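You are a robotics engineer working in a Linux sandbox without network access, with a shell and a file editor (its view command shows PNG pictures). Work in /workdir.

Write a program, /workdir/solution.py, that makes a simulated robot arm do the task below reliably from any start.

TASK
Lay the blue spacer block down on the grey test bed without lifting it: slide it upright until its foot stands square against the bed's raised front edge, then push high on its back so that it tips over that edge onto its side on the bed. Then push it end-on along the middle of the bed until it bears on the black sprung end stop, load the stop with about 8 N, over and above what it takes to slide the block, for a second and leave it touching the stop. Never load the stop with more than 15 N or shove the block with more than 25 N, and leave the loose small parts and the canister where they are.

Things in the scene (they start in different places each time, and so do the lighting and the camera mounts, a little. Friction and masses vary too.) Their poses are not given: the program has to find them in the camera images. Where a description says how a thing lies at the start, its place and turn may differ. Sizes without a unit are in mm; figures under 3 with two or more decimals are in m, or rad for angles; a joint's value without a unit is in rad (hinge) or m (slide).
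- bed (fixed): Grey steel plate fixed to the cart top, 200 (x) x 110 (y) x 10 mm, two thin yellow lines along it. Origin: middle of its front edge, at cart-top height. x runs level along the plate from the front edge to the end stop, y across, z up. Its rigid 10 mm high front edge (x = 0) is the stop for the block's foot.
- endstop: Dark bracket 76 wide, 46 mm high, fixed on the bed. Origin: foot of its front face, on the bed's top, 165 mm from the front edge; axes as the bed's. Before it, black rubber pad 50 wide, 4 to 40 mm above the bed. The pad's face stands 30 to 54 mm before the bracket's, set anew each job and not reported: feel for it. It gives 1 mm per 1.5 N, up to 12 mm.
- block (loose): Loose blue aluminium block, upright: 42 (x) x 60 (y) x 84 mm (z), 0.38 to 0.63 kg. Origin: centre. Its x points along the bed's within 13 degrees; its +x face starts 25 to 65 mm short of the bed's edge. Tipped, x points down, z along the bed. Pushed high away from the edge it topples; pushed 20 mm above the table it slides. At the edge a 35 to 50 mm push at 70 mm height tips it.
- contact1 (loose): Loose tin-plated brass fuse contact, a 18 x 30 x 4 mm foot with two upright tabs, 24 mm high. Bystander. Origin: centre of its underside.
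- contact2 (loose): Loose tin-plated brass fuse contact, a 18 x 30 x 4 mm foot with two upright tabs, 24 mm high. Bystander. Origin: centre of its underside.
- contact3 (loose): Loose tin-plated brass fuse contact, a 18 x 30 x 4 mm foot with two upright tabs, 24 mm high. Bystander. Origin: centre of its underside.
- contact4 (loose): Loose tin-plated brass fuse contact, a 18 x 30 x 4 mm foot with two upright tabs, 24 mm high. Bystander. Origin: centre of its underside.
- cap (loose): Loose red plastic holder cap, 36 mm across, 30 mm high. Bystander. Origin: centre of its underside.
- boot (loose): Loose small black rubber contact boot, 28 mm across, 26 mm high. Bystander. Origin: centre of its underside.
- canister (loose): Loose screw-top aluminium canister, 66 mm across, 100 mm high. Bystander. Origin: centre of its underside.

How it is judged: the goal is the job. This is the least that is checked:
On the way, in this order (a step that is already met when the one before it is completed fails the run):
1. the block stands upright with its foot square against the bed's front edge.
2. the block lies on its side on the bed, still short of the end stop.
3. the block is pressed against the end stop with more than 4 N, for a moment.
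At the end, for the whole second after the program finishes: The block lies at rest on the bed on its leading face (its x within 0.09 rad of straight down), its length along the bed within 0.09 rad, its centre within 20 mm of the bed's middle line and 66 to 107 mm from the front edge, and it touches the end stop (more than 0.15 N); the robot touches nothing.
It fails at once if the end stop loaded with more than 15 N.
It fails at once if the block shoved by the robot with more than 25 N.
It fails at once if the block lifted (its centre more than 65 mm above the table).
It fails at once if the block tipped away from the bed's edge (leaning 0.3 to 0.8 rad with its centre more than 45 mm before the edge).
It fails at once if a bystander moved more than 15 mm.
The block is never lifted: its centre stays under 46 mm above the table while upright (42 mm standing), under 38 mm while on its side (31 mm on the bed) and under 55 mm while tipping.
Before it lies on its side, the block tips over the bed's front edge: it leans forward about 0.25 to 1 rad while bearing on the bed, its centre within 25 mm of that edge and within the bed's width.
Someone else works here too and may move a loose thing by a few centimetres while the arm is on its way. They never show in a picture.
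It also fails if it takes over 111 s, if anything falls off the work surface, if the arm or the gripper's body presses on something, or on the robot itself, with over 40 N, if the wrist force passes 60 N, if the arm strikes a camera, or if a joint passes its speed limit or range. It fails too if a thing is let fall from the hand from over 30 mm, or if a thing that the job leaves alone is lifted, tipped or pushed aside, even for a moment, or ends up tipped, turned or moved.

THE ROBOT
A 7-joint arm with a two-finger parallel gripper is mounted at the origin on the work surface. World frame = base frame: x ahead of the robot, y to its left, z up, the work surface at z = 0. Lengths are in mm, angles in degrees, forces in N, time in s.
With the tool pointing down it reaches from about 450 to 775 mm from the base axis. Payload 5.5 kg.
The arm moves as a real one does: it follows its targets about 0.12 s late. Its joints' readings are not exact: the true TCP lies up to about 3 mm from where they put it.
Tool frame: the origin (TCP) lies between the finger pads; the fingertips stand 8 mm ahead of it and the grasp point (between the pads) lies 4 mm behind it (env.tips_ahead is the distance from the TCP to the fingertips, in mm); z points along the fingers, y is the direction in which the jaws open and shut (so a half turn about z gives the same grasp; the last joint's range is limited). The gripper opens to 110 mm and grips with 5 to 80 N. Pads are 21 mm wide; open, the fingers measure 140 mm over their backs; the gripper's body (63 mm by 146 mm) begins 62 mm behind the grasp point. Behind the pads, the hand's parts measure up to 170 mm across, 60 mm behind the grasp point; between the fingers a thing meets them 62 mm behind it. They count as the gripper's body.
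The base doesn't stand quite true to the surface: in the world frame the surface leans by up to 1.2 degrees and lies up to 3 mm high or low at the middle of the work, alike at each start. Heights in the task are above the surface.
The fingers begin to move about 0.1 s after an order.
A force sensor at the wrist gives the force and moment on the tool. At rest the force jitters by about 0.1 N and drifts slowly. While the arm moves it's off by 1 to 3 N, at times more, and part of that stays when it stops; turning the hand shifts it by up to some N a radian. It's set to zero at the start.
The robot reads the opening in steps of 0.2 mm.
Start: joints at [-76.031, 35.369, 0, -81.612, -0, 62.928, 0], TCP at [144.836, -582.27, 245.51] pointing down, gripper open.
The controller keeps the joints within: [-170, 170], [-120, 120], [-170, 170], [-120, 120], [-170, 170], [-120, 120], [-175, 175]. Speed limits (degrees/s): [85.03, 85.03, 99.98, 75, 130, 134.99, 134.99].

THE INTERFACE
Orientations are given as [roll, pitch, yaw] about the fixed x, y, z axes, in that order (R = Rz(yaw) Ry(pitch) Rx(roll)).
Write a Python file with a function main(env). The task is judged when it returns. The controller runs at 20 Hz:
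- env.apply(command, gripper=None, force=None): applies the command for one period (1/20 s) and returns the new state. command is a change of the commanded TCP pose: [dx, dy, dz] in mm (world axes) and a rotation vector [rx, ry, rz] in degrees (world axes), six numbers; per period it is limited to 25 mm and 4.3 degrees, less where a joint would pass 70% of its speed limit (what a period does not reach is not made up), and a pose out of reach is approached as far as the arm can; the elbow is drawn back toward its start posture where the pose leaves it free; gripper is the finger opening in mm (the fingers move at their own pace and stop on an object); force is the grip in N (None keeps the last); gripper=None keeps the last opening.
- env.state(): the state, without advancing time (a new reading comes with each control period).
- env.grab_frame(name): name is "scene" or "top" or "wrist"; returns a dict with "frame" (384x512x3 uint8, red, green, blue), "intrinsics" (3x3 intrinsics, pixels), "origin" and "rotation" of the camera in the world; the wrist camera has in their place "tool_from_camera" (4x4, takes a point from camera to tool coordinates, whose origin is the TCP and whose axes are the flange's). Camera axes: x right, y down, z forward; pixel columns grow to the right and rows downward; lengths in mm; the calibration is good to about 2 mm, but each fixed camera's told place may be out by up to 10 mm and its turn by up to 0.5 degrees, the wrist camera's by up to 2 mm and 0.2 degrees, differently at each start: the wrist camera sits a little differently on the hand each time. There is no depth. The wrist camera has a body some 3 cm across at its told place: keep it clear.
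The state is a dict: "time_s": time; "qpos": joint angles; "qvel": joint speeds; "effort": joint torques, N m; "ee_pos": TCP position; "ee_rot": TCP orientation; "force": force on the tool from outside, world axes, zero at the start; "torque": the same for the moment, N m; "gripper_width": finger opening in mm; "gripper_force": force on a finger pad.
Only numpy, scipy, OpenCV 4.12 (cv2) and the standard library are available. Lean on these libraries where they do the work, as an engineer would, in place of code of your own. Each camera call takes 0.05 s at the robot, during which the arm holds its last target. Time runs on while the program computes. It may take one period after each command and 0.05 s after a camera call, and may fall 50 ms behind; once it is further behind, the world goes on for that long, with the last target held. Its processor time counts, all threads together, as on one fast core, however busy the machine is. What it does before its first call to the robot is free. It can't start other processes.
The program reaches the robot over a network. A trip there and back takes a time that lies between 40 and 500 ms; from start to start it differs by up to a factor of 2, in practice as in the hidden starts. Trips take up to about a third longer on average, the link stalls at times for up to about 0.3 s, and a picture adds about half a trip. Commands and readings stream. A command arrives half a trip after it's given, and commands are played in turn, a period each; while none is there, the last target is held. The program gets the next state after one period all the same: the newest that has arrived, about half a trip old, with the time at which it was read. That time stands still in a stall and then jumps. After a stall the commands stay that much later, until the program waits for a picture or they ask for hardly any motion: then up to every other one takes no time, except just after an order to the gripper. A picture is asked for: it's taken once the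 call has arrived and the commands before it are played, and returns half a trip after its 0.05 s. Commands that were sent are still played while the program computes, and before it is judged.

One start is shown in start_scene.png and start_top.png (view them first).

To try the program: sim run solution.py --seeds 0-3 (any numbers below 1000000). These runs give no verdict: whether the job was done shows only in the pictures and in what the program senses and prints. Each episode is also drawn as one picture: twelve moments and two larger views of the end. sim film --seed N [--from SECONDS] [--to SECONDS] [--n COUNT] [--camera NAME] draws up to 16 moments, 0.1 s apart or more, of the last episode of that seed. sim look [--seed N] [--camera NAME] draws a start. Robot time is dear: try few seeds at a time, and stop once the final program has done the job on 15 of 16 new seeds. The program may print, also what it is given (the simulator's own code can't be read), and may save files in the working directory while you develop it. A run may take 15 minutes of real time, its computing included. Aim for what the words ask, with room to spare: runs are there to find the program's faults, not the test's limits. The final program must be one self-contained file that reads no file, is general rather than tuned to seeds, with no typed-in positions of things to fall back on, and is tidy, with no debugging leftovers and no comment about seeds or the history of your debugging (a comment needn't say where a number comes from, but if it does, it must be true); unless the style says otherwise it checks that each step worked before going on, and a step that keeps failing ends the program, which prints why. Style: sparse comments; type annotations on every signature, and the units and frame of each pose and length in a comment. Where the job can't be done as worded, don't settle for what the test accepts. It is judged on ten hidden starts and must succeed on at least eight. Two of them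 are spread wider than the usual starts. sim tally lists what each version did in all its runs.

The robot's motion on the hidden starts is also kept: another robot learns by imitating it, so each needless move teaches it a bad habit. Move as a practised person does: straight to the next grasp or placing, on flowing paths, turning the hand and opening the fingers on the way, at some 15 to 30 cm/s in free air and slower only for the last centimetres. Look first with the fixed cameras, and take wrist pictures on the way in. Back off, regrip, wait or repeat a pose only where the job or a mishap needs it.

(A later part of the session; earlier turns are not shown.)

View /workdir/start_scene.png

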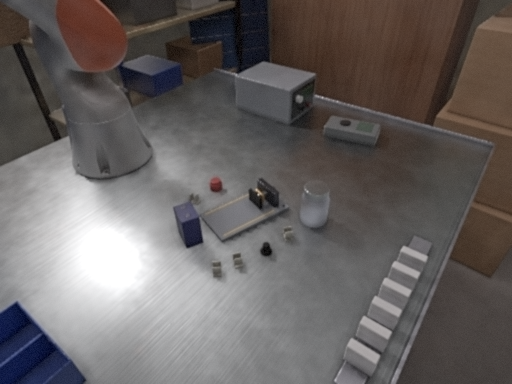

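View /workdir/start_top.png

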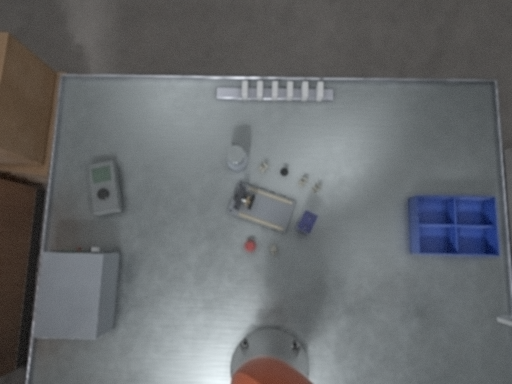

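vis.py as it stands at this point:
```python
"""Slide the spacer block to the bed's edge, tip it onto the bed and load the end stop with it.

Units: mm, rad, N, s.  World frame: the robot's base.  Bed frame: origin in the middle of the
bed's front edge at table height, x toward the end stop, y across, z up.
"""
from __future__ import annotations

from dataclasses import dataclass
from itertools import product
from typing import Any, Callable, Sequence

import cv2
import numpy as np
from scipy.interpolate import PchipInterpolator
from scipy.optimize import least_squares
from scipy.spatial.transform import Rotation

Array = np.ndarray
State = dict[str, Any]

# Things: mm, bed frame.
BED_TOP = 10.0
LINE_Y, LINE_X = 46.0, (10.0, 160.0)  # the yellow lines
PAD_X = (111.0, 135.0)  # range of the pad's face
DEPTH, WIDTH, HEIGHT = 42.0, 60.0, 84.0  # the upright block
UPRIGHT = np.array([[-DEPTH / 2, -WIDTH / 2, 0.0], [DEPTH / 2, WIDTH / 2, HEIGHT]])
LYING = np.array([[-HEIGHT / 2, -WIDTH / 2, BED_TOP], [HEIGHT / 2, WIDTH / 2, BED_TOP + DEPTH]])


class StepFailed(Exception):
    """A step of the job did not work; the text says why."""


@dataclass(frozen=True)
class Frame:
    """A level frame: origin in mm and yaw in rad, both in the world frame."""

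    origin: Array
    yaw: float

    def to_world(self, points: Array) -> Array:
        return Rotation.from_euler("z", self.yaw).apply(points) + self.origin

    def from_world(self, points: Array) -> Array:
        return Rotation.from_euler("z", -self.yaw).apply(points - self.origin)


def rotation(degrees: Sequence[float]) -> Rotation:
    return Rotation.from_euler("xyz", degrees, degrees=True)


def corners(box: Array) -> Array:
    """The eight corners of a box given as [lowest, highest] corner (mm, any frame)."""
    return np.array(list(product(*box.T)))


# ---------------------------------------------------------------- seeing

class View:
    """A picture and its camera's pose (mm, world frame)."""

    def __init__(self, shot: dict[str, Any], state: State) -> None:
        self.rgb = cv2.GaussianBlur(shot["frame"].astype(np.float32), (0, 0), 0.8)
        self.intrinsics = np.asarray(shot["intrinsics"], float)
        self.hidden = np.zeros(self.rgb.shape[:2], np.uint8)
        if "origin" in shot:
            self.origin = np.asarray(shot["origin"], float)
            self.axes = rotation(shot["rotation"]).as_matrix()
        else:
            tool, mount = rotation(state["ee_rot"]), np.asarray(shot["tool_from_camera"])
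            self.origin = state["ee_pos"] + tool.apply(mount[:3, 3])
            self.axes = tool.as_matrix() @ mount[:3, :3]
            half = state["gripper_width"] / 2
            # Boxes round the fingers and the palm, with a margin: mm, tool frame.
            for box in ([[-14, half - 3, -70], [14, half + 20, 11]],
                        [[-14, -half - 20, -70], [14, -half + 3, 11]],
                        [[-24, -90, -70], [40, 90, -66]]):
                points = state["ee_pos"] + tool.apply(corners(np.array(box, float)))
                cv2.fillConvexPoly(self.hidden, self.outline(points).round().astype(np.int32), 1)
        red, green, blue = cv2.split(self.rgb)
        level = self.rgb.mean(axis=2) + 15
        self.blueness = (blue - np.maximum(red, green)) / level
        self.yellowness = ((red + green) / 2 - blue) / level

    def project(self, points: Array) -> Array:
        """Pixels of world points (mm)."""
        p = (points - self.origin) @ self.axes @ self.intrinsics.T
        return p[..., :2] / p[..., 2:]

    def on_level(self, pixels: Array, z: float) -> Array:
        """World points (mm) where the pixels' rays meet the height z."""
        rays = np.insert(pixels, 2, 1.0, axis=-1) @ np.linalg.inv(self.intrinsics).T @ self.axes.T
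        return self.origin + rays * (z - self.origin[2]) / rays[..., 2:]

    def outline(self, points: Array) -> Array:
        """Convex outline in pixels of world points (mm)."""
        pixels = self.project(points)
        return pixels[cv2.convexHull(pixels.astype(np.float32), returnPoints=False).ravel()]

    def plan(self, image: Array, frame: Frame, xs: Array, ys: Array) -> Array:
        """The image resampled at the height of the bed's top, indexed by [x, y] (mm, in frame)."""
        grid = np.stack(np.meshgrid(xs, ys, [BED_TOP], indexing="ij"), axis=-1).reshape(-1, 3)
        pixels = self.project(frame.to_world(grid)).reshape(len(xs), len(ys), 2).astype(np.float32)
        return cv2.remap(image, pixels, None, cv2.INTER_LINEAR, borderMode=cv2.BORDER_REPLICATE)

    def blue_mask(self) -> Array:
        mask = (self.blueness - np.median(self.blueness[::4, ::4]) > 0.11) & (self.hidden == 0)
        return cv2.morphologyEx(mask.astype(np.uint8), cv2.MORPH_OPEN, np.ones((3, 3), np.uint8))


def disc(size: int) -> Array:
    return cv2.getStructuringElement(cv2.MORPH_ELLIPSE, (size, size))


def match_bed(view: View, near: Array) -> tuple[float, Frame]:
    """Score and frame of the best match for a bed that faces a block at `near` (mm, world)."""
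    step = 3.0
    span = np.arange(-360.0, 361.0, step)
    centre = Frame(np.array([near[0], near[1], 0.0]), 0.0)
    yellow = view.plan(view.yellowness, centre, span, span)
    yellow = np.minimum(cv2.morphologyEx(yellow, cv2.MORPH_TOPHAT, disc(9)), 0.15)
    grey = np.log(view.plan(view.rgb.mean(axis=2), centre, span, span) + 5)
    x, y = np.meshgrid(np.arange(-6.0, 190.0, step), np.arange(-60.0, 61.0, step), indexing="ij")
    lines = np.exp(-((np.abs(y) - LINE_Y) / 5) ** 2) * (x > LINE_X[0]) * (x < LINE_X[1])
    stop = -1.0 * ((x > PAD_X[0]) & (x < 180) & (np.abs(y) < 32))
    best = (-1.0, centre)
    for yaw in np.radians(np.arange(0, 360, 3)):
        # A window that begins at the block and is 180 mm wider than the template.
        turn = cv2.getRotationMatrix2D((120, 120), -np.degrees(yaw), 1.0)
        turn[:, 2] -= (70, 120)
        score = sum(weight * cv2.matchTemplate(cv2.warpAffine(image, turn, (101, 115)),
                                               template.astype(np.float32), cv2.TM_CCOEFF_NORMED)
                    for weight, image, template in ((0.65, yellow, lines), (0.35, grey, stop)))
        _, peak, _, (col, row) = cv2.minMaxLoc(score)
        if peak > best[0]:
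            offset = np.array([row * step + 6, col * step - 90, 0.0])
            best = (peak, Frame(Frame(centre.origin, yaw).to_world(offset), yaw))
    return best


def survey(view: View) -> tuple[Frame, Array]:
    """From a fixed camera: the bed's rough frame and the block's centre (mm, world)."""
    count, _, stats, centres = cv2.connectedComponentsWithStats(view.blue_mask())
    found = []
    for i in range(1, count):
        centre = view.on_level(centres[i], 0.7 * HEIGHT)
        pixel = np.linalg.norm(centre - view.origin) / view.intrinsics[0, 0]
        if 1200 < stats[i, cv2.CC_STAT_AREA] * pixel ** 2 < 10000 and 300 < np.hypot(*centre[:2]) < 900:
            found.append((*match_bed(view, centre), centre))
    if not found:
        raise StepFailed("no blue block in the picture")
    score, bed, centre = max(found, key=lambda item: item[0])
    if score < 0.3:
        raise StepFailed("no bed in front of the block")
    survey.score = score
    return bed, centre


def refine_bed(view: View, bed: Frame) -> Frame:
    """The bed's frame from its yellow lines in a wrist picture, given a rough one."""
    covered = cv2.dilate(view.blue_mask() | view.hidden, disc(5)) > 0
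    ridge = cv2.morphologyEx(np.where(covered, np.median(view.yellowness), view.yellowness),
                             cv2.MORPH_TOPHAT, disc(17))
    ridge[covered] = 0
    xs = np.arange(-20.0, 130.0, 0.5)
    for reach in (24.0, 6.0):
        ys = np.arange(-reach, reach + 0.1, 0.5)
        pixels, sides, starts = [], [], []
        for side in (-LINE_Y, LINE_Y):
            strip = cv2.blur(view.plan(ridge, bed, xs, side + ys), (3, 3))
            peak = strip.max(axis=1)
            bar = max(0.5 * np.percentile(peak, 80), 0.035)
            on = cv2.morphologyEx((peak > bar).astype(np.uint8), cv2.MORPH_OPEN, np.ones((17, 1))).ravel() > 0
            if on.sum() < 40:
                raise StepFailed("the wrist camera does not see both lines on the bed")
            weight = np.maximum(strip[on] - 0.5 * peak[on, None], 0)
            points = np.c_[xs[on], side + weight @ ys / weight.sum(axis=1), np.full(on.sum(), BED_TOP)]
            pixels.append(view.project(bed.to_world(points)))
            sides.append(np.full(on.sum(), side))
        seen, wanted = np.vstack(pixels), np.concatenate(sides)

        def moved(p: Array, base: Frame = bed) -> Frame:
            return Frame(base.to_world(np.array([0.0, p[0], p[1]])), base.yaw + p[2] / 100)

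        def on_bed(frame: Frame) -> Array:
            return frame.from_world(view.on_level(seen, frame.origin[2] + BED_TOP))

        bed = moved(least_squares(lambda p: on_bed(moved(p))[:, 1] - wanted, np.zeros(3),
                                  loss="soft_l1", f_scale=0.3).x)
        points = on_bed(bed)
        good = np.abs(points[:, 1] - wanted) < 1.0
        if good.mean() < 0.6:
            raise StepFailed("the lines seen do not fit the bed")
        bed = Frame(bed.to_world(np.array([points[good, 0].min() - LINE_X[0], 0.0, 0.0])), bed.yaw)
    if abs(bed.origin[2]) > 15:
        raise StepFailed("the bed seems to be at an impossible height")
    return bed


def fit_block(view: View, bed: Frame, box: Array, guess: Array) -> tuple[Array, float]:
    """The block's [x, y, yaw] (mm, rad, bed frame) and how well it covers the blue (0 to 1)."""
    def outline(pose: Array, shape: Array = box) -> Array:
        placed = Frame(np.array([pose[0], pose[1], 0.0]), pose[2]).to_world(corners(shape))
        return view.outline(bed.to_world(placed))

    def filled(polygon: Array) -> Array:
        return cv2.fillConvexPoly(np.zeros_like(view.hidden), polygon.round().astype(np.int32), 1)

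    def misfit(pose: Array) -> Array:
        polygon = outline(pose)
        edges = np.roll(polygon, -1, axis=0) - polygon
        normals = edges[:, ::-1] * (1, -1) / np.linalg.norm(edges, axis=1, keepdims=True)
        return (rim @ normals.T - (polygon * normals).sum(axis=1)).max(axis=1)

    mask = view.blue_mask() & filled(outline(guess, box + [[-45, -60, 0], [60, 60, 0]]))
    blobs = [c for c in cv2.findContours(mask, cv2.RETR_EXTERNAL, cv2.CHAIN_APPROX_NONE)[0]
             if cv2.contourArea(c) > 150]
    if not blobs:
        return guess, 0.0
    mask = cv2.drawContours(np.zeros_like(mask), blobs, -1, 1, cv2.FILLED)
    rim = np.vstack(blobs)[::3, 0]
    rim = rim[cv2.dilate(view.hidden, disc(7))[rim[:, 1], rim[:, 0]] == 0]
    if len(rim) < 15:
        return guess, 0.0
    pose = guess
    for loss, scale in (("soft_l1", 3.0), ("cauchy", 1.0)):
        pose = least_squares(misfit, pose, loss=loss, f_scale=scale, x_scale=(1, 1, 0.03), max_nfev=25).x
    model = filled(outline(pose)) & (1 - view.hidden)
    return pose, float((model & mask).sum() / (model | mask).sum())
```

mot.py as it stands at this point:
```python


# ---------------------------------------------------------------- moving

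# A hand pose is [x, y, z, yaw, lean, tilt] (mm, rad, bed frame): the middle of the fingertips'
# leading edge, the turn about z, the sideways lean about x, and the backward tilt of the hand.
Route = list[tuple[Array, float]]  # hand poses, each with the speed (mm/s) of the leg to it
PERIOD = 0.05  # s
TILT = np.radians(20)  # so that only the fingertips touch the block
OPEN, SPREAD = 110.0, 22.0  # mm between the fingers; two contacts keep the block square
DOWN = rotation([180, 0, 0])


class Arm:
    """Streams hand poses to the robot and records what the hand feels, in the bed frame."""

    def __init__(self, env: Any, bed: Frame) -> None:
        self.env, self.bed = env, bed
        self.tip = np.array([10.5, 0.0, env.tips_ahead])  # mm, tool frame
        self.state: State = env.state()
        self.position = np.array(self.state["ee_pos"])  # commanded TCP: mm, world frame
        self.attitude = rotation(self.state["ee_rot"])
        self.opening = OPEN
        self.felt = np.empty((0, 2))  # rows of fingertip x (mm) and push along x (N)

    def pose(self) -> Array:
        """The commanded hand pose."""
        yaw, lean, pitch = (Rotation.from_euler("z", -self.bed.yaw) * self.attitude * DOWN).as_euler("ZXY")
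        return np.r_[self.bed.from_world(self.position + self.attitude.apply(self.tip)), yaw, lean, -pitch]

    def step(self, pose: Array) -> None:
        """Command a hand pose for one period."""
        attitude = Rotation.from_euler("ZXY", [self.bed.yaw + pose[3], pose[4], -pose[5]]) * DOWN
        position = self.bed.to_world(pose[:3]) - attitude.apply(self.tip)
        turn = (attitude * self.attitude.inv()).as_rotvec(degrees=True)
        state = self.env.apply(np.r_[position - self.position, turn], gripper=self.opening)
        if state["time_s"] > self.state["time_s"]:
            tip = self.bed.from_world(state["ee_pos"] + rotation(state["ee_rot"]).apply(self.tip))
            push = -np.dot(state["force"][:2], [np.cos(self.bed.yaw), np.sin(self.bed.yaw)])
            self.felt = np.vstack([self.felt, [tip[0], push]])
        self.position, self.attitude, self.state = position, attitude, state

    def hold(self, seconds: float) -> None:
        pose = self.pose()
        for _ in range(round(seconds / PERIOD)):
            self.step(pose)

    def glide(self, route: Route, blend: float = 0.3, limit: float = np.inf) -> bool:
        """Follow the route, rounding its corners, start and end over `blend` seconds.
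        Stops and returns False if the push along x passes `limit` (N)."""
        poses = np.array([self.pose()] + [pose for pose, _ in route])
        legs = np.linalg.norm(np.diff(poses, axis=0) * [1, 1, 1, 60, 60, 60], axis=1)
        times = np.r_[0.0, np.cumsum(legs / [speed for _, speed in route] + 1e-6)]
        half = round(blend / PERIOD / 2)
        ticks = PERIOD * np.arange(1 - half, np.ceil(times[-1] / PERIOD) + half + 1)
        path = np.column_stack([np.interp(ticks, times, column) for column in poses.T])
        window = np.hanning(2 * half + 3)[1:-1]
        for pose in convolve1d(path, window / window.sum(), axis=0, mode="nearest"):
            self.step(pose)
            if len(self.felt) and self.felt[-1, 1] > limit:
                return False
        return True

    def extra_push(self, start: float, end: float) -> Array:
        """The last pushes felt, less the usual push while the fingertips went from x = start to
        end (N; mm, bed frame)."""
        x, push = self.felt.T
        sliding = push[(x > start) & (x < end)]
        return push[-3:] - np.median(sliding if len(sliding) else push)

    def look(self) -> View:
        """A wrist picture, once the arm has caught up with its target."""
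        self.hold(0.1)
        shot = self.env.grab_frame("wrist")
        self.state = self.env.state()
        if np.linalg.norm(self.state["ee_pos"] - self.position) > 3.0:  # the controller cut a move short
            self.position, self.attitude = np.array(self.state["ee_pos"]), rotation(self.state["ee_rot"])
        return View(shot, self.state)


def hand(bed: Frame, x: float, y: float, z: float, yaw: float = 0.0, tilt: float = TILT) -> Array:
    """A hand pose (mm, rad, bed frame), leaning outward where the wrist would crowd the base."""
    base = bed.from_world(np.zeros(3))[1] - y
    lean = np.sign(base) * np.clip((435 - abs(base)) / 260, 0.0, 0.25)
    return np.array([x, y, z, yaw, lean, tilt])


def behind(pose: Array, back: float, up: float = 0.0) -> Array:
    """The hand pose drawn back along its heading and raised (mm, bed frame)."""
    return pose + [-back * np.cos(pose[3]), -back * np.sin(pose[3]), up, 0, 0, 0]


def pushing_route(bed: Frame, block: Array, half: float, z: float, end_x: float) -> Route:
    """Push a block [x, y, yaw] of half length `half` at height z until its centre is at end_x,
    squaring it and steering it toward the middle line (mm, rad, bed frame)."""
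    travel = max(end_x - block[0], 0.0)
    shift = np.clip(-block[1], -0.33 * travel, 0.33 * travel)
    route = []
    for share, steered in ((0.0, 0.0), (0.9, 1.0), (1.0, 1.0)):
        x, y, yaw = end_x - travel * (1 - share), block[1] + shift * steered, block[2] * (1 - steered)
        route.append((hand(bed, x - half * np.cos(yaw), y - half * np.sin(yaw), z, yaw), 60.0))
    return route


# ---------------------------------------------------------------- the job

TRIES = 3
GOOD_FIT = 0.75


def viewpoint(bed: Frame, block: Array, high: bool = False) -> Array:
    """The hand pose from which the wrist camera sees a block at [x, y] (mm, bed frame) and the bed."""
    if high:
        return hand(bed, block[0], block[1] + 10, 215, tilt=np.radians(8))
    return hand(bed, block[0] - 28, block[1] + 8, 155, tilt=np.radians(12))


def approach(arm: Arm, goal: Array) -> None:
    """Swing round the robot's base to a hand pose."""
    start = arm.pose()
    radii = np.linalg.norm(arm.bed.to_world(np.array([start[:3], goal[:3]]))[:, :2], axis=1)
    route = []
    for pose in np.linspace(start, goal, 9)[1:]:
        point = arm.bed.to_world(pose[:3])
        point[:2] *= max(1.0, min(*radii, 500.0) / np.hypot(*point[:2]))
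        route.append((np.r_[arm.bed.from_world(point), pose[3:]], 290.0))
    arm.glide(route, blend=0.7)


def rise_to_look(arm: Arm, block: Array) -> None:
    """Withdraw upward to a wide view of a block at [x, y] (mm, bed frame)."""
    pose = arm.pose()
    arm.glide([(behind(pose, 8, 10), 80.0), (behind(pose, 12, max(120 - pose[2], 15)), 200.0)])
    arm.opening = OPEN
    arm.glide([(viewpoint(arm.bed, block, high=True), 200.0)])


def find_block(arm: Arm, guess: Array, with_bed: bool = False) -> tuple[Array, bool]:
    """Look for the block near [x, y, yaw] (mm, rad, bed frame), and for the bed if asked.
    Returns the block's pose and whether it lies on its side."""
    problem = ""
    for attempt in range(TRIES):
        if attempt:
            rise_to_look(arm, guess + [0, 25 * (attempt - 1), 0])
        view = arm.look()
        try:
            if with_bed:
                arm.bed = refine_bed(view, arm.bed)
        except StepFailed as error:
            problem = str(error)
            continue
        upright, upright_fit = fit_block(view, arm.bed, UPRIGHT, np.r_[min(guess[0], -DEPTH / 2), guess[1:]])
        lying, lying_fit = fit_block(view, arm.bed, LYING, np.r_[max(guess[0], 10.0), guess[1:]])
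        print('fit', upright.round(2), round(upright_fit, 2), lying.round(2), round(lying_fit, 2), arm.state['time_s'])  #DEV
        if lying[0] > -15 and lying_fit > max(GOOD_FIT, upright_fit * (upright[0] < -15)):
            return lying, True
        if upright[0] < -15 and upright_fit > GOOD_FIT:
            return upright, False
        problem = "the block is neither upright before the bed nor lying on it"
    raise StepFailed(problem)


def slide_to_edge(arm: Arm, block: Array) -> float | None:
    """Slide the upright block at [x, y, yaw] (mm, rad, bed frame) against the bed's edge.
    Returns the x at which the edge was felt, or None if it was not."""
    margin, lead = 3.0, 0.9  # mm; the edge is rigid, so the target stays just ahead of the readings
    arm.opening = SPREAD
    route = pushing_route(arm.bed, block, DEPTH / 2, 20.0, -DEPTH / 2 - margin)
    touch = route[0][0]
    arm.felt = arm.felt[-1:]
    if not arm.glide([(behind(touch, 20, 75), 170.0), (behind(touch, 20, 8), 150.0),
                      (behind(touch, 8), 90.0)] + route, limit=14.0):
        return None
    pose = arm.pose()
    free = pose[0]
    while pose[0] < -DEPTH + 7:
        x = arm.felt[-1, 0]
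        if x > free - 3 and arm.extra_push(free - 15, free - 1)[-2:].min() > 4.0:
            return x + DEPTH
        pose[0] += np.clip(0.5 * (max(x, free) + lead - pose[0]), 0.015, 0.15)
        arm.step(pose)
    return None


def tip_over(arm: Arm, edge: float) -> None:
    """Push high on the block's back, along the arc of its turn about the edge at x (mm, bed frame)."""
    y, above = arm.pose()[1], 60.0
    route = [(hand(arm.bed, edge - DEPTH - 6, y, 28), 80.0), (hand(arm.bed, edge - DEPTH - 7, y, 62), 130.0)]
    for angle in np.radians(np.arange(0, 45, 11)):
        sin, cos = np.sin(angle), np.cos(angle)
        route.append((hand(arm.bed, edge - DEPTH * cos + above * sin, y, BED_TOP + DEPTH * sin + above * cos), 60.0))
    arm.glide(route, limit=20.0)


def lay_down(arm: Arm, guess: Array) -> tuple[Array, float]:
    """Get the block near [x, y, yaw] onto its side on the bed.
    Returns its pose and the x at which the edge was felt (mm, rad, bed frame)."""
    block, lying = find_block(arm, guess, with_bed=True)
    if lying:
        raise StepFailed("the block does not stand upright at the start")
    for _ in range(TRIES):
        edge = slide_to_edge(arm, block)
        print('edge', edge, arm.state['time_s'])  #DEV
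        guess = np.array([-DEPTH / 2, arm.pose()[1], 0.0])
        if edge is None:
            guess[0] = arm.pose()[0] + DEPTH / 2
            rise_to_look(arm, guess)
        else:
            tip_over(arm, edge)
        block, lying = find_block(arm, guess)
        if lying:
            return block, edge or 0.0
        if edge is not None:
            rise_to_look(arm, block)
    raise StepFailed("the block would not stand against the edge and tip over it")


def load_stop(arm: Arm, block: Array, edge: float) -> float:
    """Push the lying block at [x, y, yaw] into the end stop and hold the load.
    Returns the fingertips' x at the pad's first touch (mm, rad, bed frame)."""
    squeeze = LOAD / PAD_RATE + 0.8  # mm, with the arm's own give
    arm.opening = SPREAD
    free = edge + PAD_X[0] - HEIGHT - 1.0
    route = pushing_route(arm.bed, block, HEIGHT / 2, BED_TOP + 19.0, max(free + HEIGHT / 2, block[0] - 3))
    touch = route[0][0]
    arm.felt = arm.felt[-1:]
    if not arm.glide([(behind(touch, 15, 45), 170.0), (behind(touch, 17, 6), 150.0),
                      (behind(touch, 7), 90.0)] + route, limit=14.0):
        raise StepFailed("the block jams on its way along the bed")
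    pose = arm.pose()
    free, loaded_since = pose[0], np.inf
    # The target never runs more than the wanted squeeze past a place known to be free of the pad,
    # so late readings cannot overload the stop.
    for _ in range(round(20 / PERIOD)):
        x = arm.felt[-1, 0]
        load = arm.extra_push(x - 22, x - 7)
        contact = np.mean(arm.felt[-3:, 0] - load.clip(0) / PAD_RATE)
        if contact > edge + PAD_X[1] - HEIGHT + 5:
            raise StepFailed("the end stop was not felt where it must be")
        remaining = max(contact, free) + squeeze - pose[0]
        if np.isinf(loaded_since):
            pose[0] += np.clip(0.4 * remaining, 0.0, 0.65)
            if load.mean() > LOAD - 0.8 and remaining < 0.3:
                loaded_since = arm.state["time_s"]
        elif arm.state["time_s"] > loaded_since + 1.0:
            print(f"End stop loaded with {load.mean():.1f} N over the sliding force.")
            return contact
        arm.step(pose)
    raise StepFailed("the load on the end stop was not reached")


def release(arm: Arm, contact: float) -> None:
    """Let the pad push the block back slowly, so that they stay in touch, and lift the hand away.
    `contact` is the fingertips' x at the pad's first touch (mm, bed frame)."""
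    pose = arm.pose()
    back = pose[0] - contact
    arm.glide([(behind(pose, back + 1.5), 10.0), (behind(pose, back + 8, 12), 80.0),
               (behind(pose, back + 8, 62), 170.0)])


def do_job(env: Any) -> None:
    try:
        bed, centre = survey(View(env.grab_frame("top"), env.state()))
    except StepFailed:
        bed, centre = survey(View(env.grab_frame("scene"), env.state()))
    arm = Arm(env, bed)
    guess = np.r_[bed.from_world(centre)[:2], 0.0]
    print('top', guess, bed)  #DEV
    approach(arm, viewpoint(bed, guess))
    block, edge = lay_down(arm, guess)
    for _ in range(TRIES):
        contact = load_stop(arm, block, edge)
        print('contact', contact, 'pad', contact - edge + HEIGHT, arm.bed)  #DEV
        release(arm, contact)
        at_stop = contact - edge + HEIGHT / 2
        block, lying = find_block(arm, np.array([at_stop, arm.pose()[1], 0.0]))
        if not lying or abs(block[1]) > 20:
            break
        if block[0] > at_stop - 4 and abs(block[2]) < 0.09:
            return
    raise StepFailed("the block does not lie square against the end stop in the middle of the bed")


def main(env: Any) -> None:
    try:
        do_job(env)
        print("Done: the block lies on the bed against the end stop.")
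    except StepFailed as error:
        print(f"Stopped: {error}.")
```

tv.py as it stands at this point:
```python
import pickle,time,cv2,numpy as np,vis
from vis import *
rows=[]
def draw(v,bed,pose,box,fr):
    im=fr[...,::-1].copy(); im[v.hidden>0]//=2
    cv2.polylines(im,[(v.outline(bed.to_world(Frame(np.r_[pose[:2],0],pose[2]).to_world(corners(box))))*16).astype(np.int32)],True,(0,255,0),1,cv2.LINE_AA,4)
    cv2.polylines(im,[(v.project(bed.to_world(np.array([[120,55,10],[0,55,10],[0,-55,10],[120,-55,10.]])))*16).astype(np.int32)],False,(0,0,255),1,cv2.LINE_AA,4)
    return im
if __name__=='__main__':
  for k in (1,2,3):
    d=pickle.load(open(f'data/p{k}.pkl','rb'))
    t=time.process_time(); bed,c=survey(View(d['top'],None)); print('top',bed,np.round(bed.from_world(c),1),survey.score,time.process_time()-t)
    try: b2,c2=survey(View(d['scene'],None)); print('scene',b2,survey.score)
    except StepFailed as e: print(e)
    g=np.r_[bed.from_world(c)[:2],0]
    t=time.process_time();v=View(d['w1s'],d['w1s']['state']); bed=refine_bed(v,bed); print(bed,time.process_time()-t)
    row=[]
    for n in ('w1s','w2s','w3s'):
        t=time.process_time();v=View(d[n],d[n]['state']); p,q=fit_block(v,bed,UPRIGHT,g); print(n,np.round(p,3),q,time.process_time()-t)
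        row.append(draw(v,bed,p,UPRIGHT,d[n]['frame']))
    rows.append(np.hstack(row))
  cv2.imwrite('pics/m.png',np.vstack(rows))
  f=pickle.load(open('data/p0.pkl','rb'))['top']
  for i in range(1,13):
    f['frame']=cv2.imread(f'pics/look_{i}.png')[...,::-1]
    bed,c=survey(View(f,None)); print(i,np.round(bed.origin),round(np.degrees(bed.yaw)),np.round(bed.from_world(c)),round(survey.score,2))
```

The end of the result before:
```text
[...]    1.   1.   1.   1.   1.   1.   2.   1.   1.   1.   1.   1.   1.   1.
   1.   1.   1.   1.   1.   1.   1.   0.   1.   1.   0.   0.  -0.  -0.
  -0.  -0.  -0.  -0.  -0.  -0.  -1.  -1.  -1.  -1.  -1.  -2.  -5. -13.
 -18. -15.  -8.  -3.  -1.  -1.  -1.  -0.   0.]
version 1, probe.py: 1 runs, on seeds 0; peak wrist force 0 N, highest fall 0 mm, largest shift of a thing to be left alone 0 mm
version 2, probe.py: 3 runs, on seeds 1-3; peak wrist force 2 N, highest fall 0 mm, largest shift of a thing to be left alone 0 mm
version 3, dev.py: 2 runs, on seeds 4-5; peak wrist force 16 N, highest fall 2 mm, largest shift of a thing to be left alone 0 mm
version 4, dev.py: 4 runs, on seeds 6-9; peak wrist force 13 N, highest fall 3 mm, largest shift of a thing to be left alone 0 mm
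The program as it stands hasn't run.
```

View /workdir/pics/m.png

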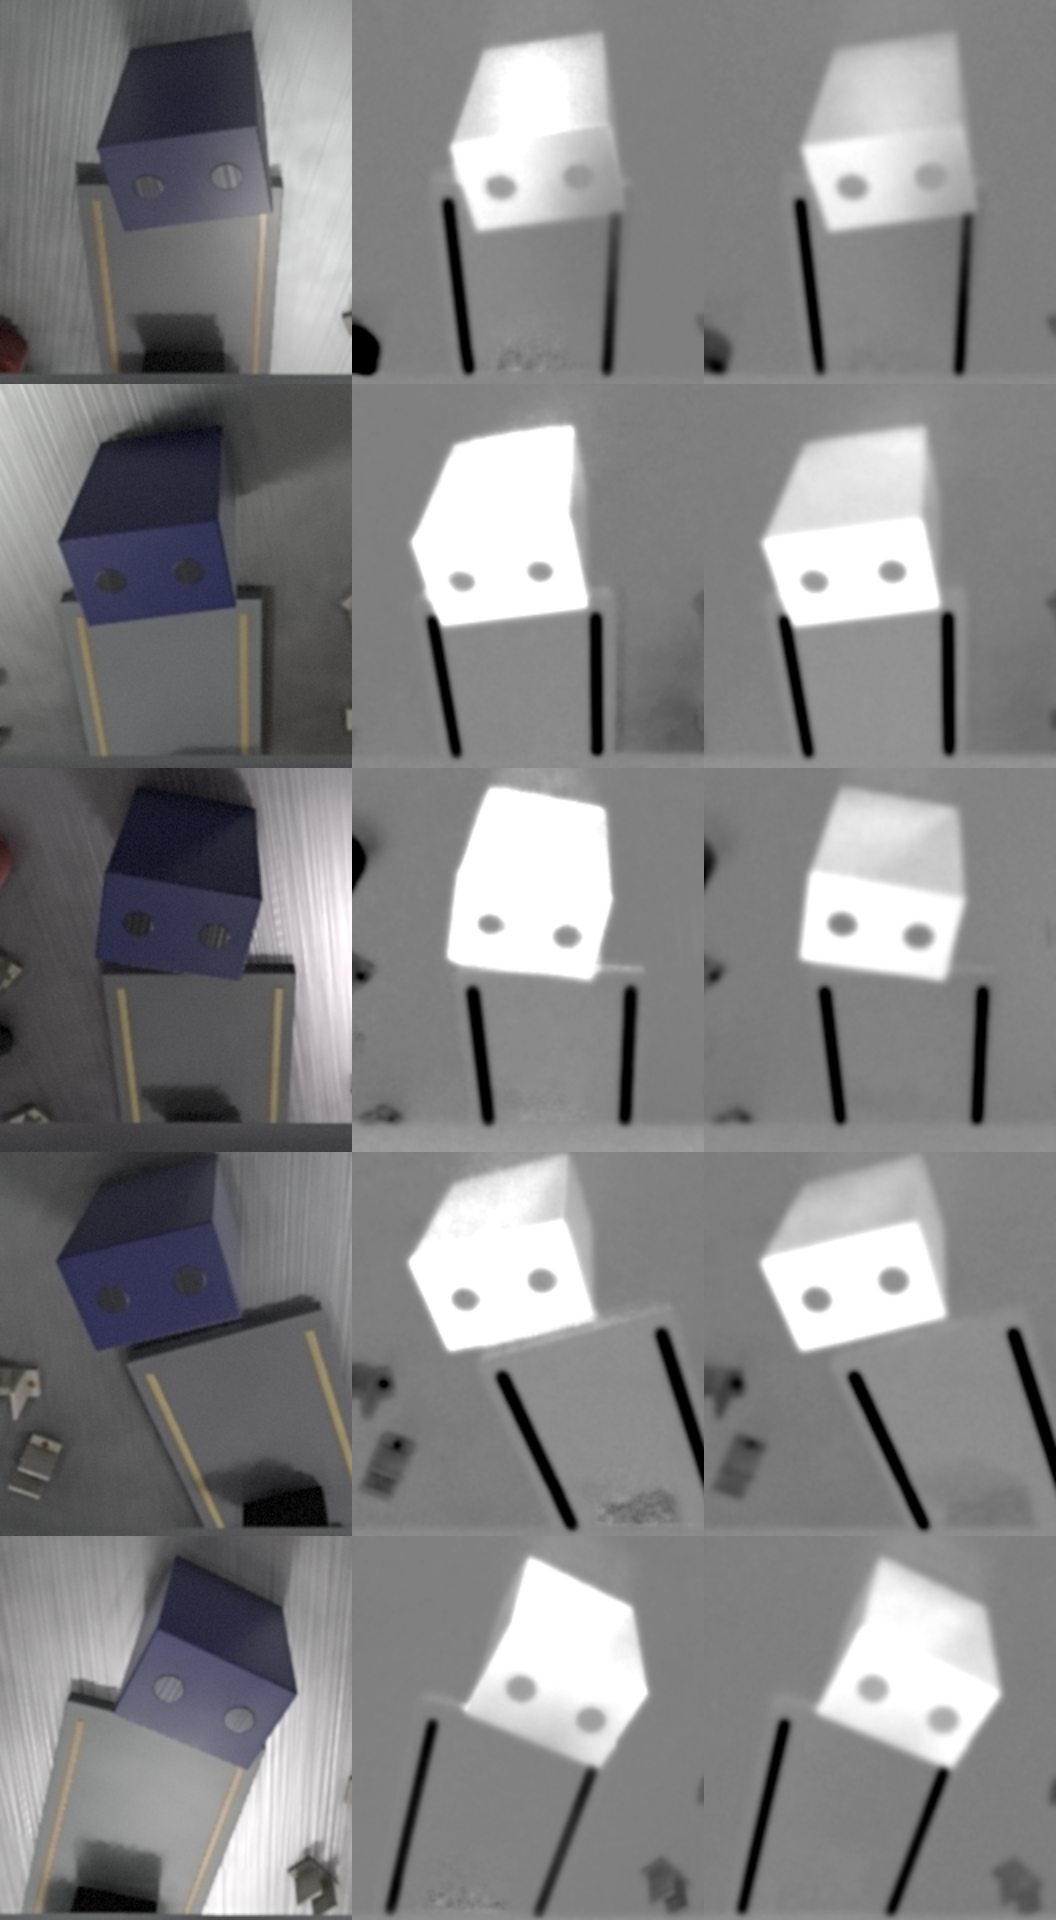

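```bash
cd /workdir; python3 - <<'E'
s=open('vis.py').read()
s=s.replace('''    def blue_mask(self) -> Array:
        mask = (self.blueness - np.median(self.blueness[::4, ::4]) > 0.11) & (self.hidden == 0)
''','''    def blue_mask(self, threshold: float = 0.1) -> Array:
        mask = (self.blueness > threshold) & (self.hidden == 0)
''')
s=s.replace('''        self.yellowness =''','''        self.blueness -= np.median(self.blueness[::4, ::4])
        self.yellowness =''')
s=s.replace("bar = max(0.5 * np.percentile(peak, 80), 0.035)","bar = np.maximum(0.5 * maximum_filter1d(peak, 25), max(0.2 * np.percentile(peak, 80), 0.02))")
s=s.replace("import convolve1d","import convolve1d, maximum_filter1d")
s=s.replace('''    """The block's [x, y, yaw] (mm, rad, bed frame) and how well it covers the blue (0 to 1)."""
''','''    """The [x, y, yaw] (mm, rad, bed frame) of the block, shaped as `box`, and how well it covers
    the blue in the picture (0 to 1). Glare pales the block, so paler blues are tried if need be."""
    best = (guess, 0.0)
    for threshold in (0.11, 0.065, 0.04, 0.025):
        best = max(best, fit_outline(view, view.blue_mask(threshold), bed, box, guess), key=lambda fit: fit[1])
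        if best[1] > 0.94:
            break
    return best


def fit_outline(view: View, mask: Array, bed: Frame, box: Array, guess: Array) -> tuple[Array, float]:
    """The [x, y, yaw] (mm, rad, bed frame) at which the box's outline fits the mask, and their overlap."""
''')
s=s.replace("mask = view.blue_mask() & filled(","mask = mask & filled(")
open('vis.py','w').write(s)
s=open('mot.py').read()
s=s.replace("margin, lead = 3.0, 0.9","margin, lead = 2.5, 1.0").replace("np.clip(0.4 * remaining, 0.0, 0.65)","np.clip(0.3 * remaining, 0.0, 0.5)")
s=s.replace('''        upright, upright_fit = fit_block(view, arm.bed, UPRIGHT, np.r_[min(guess[0], -DEPTH / 2), guess[1:]])
        lying, lying_fit = fit_block(view, arm.bed, LYING, np.r_[max(guess[0], 10.0), guess[1:]])
        print('fit', upright.round(2), round(upright_fit, 2), lying.round(2), round(lying_fit, 2), arm.state['time_s'])  #DEV
        if lying[0] > -15 and lying_fit > max(GOOD_FIT, upright_fit * (upright[0] < -15)):
            return lying, True
        if upright[0] < -15 and upright_fit > GOOD_FIT:
            return upright, False
''','''        for lying in (expect_lying, not expect_lying):
            x = max(guess[0], 10.0) if lying else min(guess[0], -DEPTH / 2)
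            block, overlap = fit_block(view, arm.bed, LYING if lying else UPRIGHT, np.r_[x, guess[1:]])
            print('fit', lying, block.round(2).tolist(), round(overlap, 2), arm.state['time_s'])  #DEV
            if overlap > GOOD_FIT and (block[0] > -2 if lying else block[0] < -16):
                return block, lying
''')
s=s.replace("def find_block(arm: Arm, guess: Array, with_bed: bool = False)","def find_block(arm: Arm, guess: Array, expect_lying: bool, with_bed: bool = False)")
s=s.replace("find_block(arm, guess, with_bed=True)","find_block(arm, guess, expect_lying=False, with_bed=True)").replace("find_block(arm, guess)\n","find_block(arm, guess, expect_lying=edge is not None)\n").replace("arm.pose()[1], 0.0]))\n        if not lying","arm.pose()[1], 0.0]), expect_lying=True)\n        if not lying")
open('mot.py','w').write(s)
E
for s in $(seq 13 44); do sim look --seed $s --camera top >/dev/null; done
cat > tv2.py <<'E'
from tv import *
import glob
np.set_printoptions(suppress=True,precision=2)
f=pickle.load(open('data/p0.pkl','rb'))['top']
for i in range(13,45):
    f['frame']=cv2.imread(f'pics/look_{i}.png')[...,::-1]
    try: v=View(f,None); bed,c=survey(v); print(i,np.round(bed.origin),round(np.degrees(bed.yaw)),np.round(bed.from_world(c)),round(match_bed(v,c)[0],2), 'd',bed.from_world(np.zeros(3))[1].round())
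    except StepFailed as e: print(i,e)
for fn in glob.glob('data/r_*'):
    d=pickle.load(open(fn,'rb')); bed=Frame(*d['bed']); s=d['shots'][1]; v=View(s,s['state'])
    b=refine_bed(v,survey(View(d['shots'][0],None))[0]); print(fn,bed.from_world(b.origin),fit_block(v,b,UPRIGHT,np.array([-65,0,0.])))
E
python3 tv2.py
```

```text
13 [585. -73.   0.] 81 [-78.  12.  59.] 0.72 d 589.0
14 [522.  46.   0.] 102 [-63.   3.  59.] 0.67 d 520.0
15 [486.  30.   0.] 72 [-60.  -3.  59.] 0.71 d 452.0
16 [595.  -8.   0.] 84 [-66. -12.  59.] 0.66 d 593.0
17 [501.  14.   0.] 84 [-78.  -0.  59.] 0.72 d 497.0
18 [497. -28.   0.] 72 [-54.   6.  59.] 0.67 d 481.0
19 [543.  59.   0.] 72 [-75.   6.  59.] 0.69 d 498.0
20 [623. -97.   0.] 90 [-78.  -9.  59.] 0.69 d 623.0
21 [545.  85.   0.] 75 [-66.  15.  59.] 0.68 d 505.0
22 [599. -25.   0.] 96 [-69.  12.  59.] 0.67 d 593.0
23 [644.  62.   0.] 72 [-66.  12.  59.] 0.72 d 594.0
24 [466.  15.   0.] 87 [-60.  -0.  59.] 0.68 d 465.0
25 [611. -64.   0.] 87 [-81.  -3.  59.] 0.65 d 614.0
26 [456.  11.   0.] 96 [-60.  -0.  59.] 0.69 d 454.0
27 [567. -21.   0.] 81 [-57.   9.  59.] 0.7 d 563.0
28 [604.  29.   0.] 69 [-84.  -6.  59.] 0.69 d 553.0
29 [453.  60.   0.] 81 [-75. -12.  59.] 0.71 d 438.0
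30 [556.  29.   0.] 96 [-72.  12.  59.] 0.66 d 556.0
31 [ 550. -170.    0.] 87 [-60.  -9.  59.] 0.7 d 558.0
32 [579. -71.   0.] 84 [-60.  12.  59.] 0.7 d 583.0
33 [501.  94.   0.] 78 [-69.  -3.  59.] 0.68 d 471.0
34 [617.  -7.   0.] 93 [-63.   3.  59.] 0.68 d 616.0
35 [464.   1.   0.] 108 [-93. -12.  59.] 0.67 d 441.0
36 [473.   6.   0.] 84 [-69.   0.  59.] 0.7 d 470.0
37 [625. -83.   0.] 99 [-75.   0.  59.] 0.68 d 604.0
38 [575.  20.   0.] 93 [-51. -12.  59.] 0.66 d 575.0
39 [574. -96.   0.] 84 [-72.  15.  59.] 0.63 d 581.0
40 [491. -56.   0.] 72 [-60.   9.  59.] 0.75 d 485.0
41 no blue block in the picture
42 [637. -63.   0.] 96 [-84.  15.  59.] 0.7 d 627.0
43 [ 591. -185.    0.] 102 [-66.  -6.  59.] 0.75 d 540.0
44 [ 622. -127.    0.] 111 [-72.  12.  59.] 0.73 d 535.0
data/r_56567.pkl [ 0.24 -0.    0.  ] (array([-73.17,   9.61,   0.14]), 0.9462666327654886)
data/r_51548.pkl [-3.68  0.44  3.61] (array([-63.06,  -2.12,  -0.13]), 0.9847813523405895)
data/r_48043.pkl [-0.33  0.05  0.07] (array([-58.73,   9.39,   0.18]), 0.9504583921015515)
data/r_51416.pkl [-4.34  0.3   3.61] (array([-81.22,  -2.51,  -0.18]), 0.9690354841811712)
data/r_64347.pkl [ 0.15 -0.    0.  ] (array([-49.01,   3.99,  -0.07]), 0.9791941006057414)
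data/r_65652.pkl [-0.4 -0.   0. ] (array([-52.9 ,  -2.15,  -0.05]), 0.9858048388536738)
```

```bash
cd /workdir; sim look --seed 41 --camera scene >/dev/null; cp pics/look_41.png pics/s41.png; sim look --seed 41 --camera top; python3 -c "
import cv2,numpy as np
a=cv2.imread('pics/look_41.png');b=cv2.imread('pics/s41.png')
cv2.imwrite('pics/m.png',cv2.resize(np.hstack([a,b]),None,fx=1.8,fy=1.8,interpolation=cv2.INTER_CUBIC))"
```

View /workdir/pics/m.png

```text
picture: /workdir/pics/look_46.png
```

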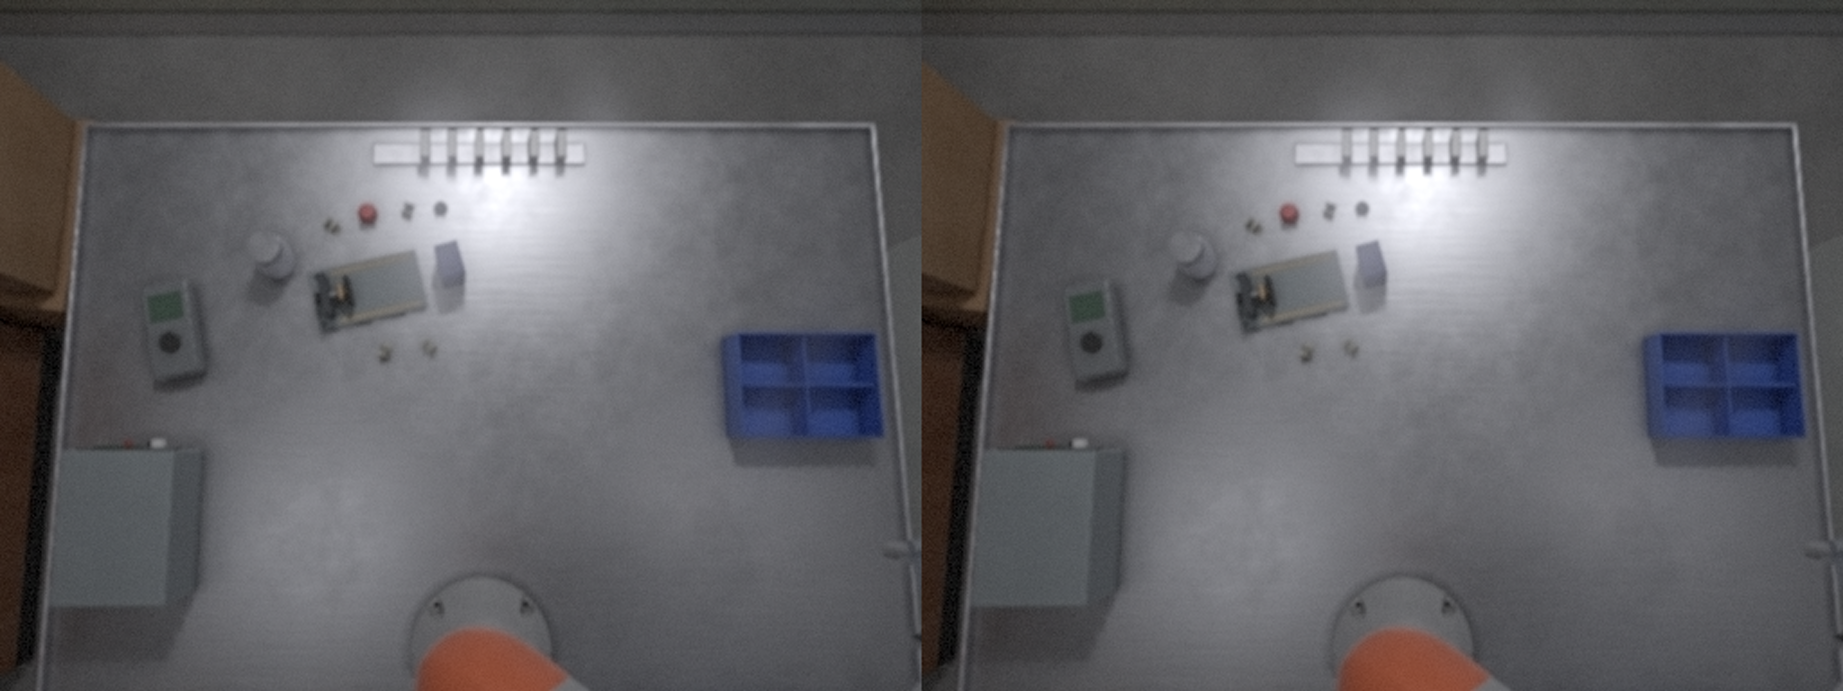

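```bash
cd /workdir; python3 - <<'E'
s=open('vis.py').read()
a=s.index('    count, _, stats, centres ='); b=s.index('def refine_bed')
s=s[:a]+'''    for threshold in BLUES:
        count, _, stats, centres = cv2.connectedComponentsWithStats(view.blue_mask(threshold))
        found = []
        for i in range(1, count):
            centre = view.on_level(centres[i], 0.6 * HEIGHT)
            pixel = np.linalg.norm(centre - view.origin) / view.intrinsics[0, 0]
            if 1500 < stats[i, cv2.CC_STAT_AREA] * pixel ** 2 < 10000 and 300 < np.hypot(*centre[:2]) < 900:
                found.append((*match_bed(view, centre), centre))
        if found:
            score, bed, centre = max(found, key=lambda item: item[0])
            if score > 0.45:
                return bed, centre
    raise StepFailed("the fixed cameras show no blue block before a bed")


'''+s[b:]
s=s.replace("for threshold in (0.11, 0.065, 0.04, 0.025):","for threshold in BLUES:").replace(" Glare pales the block, so paler blues are tried if need be.","")
s=s.replace("class View:","BLUES = (0.11, 0.065, 0.04, 0.025)  # thresholds tried in turn, since glare pales the block\n\n\nclass View:")
s=s.replace("threshold: float = 0.1)","threshold: float)").replace("view.blue_mask() |","view.blue_mask(BLUES[0]) |")
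s=s.replace("seeing\n\nBLUES","seeing\n\nBLUES")
open('vis.py','w').write(s)
E
python3 tv2.py | sed -n '25,40p'; cat vis.py mot.py rec.py > dev.py; sim run dev.py --seeds 41-44; sim run dev.py --seeds 29-29;  sim run dev.py --seeds 35-35
```

```text
37 [626. -82.   0.] 99 [-78.  -0.  50.] 0.71 d 606.0
38 [577.  20.   0.] 93 [-51. -12.  50.] 0.65 d 577.0
39 [571. -95.   0.] 81 [-75.   6.  50.] 0.62 d 579.0
40 [488. -56.   0.] 72 [-60.   6.  50.] 0.74 d 482.0
41 [667. 113.   0.] 102 [-69.  -6.  50.] 0.64 d 676.0
42 [637. -62.   0.] 96 [-87.  12.  50.] 0.7 d 627.0
43 [ 590. -185.    0.] 102 [-69.  -9.  50.] 0.75 d 539.0
44 [ 623. -126.    0.] 111 [-75.  12.  50.] 0.74 d 537.0
data/r_56567.pkl [ 0.17 -0.    0.  ] (array([-73.09,   9.61,   0.14]), 0.9462666327654886)
data/r_51548.pkl [-3.83  0.44  3.61] (array([-62.91,  -2.13,  -0.13]), 0.9847813523405895)
data/r_48043.pkl [-0.04  0.05  0.06] (array([-59.02,   9.39,   0.18]), 0.9504583921015515)
data/r_51416.pkl [-4.1   0.3   3.61] (array([-81.46,  -2.51,  -0.18]), 0.9690354841811712)
data/r_64347.pkl [-0.11 -0.   -0.  ] (array([-48.75,   3.99,  -0.07]), 0.9791941006057414)
data/r_65652.pkl [-0.04  0.   -0.  ] (array([-53.26,  -2.16,  -0.05]), 0.9858048388536738)
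seed 41: ran (20.07 s, 0.07 s of it while the program computed)
  peaks (forces smoothed over 0.04 s; joint_speed as a share of its limit): {'wrist_N': 9.14, 'joint_speed': 0.43}
  printed:
    top [-69.  -6.   0.] Frame(origin=array([637.29015708, 125.51348464,   0.        ]), yaw=np.float64(1.7802358370342162))
    fit False [-54.07, -3.25, 0.05] 0.95 4.2667
    edge 1.1920947895882819 8.3583
    fit True [12.03, 0.47, 0.0] 0.99 10.6833
    End stop loaded with 7.9 N over the sliding force.
    contact 44.90566176924827 pad 127.71356697965999 Frame(origin=array([652.71296819, 105.4436086 ,   2.41802875]), yaw=np.float64(1.7916590704917024))
    fit True [87.6, 0.75, 0.02] 0.98 18.675
    Done: the block lies on the bed against the end stop.
    data/r_65271.pkl
seed 42: ran (18.51 s, 0.16 s of it while the program computed)
  peaks (forces smoothed over 0.04 s; joint_speed as a share of its limit): {'wrist_N': 9.31, 'joint_speed': 0.36}
  printed:
    top [-87.  15.   0.] Frame(origin=array([626.71414412, -70.36167108,   0.        ]), yaw=np.float64(1.7278759594743862))
    fit False [-80.07, 11.88, 0.12] 0.97 3.6083
    edge 0.23266730138201552 7.7083
    fit True [14.18, 1.62, 0.0] 0.99 10.025
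    End stop loaded with 7.9 N over the sliding force.
    contact 35.697802718768436 pad 119.46513541738642 Frame(origin=array([623.59900451, -68.6108362 ,   0.66071631]), yaw=np.float64(1.7020932246636165))
    fit True [80.29, -0.31, -0.0] 0.98 17.1167
    Done: the block lies on the bed against the end stop.
    data/r_62359.pkl
seed 43: ran (21.39 s, 0.07 s of it while the program computed)
  peaks (forces smoothed over 0.04 s; joint_speed as a share of its limit): {'wrist_N': 8.41, 'joint_speed': 0.4}
  printed:
    top [-69.  -6.   0.] Frame(origin=array([ 582.63505129, -171.76570109,    0.        ]), yaw=np.float64(1.8325957145940461))
    fit False [-63.06, -6.29, -0.09] 0.97 3.8333
    edge 1.8807890003922196 9.1417
    fit True [13.79, 0.21, -0.0] 0.98 11.6333
    End stop loaded with 7.8 N over the sliding force.
    contact 43.35881710509249 pad 125.47802810470027 Frame(origin=array([ 5.86162170e+02, -1.79087533e+02, -4.54635894e-03]), yaw=np.float64(1.7995794243808272))
    fit True [86.25, -0.0, 0.02] 0.98 19.925
    Done: the block lies on the bed against the end stop.
    data/r_58616.pkl
seed 44: ran (18.4 s, 0.15 s of it while the program computed)
  peaks (forces smoothed over 0.04 s; joint_speed as a share of its limit): {'wrist_N': 8.77, 'joint_speed': 0.47}
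  printed:
    top [-78.   6.   0.] Frame(origin=array([ 623.86798537, -118.18527644,    0.        ]), yaw=np.float64(1.8849555921538759))
    fit False [-78.33, 9.46, -0.05] 0.96 3.65
    edge -0.04188282722677883 7.8
    fit True [12.62, 1.72, 0.02] 0.96 10.0917
    End stop loaded with 7.7 N over the sliding force.
    contact 29.809049869977446 pad 113.85093269720423 Frame(origin=array([ 620.76841583, -117.02678082,    2.45982651]), yaw=np.float64(1.8909958699947993))
    fit True [72.69, 0.9, 0.02] 0.99 16.9333
    Done: the block lies on the bed against the end stop.
    data/r_62076.pkl
seed 41 drawn, picture: /workdir/pics/film_14_41.png
seed 42 drawn, picture: /workdir/pics/film_14_42.png
seed 43 drawn, picture: /workdir/pics/film_14_43.png
seed 44 drawn, picture: /workdir/pics/film_14_44.png
4 run
seed 29: ran (17.57 s, 0.33 s of it while the program computed)
  peaks (forces smoothed over 0.04 s; joint_speed as a share of its limit): {'wrist_N': 2.27, 'joint_speed': 0.43}
  printed:
    top [-78. -12.   0.] Frame(origin=array([448.72871395,  89.26252776,   0.        ]), yaw=np.float64(1.413716694115407))
    fit False [-43.42, -10.11, -0.02] 0.94 3.925
    edge None 10.65
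    fit False [-12.17, -3.96, 0.01] 0.95 13.0
    fit True [-10.18, -3.2, 0.0] 0.77 13.0
    fit False [-12.1, -4.21, 0.01] 0.94 14.4583
    fit True [-7.19, -3.55, 0.01] 0.77 14.4583
    fit False [-12.68, -3.83, -0.0] 0.96 16.0667
    fit True [-16.48, -4.31, -0.03] 0.78 16.0667
    Stopped: the block is neither upright before the bed nor lying on it.
    data/r_44687.pkl
seed 29 drawn, picture: /workdir/pics/film_15_29.png
1 run
seed 35: ran (18.76 s, 0.12 s of it while the program computed)
  peaks (forces smoothed over 0.04 s; joint_speed as a share of its limit): {'wrist_N': 9.61, 'joint_speed': 0.37}
  printed:
    top [-96. -12.   0.] Frame(origin=array([462.95938364,  16.02735384,   0.        ]), yaw=np.float64(1.8849555921538759))
    fit False [-80.24, -12.07, 0.16] 0.96 3.5
    edge -1.9081058292989042 6.6917
    fit True [13.09, 1.72, 0.01] 0.99 8.9583
    End stop loaded with 8.2 N over the sliding force.
    contact 48.04292532582837 pad 133.95103115512728 Frame(origin=array([467.4002839 ,   6.39397027,  -2.02363836]), yaw=np.float64(1.8767749162878407))
    fit True [94.19, -0.07, 0.0] 0.99 17.375
    Done: the block lies on the bed against the end stop.
    data/r_46740.pkl
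seed 35 drawn, picture: /workdir/pics/film_16_35.png
1 run
```

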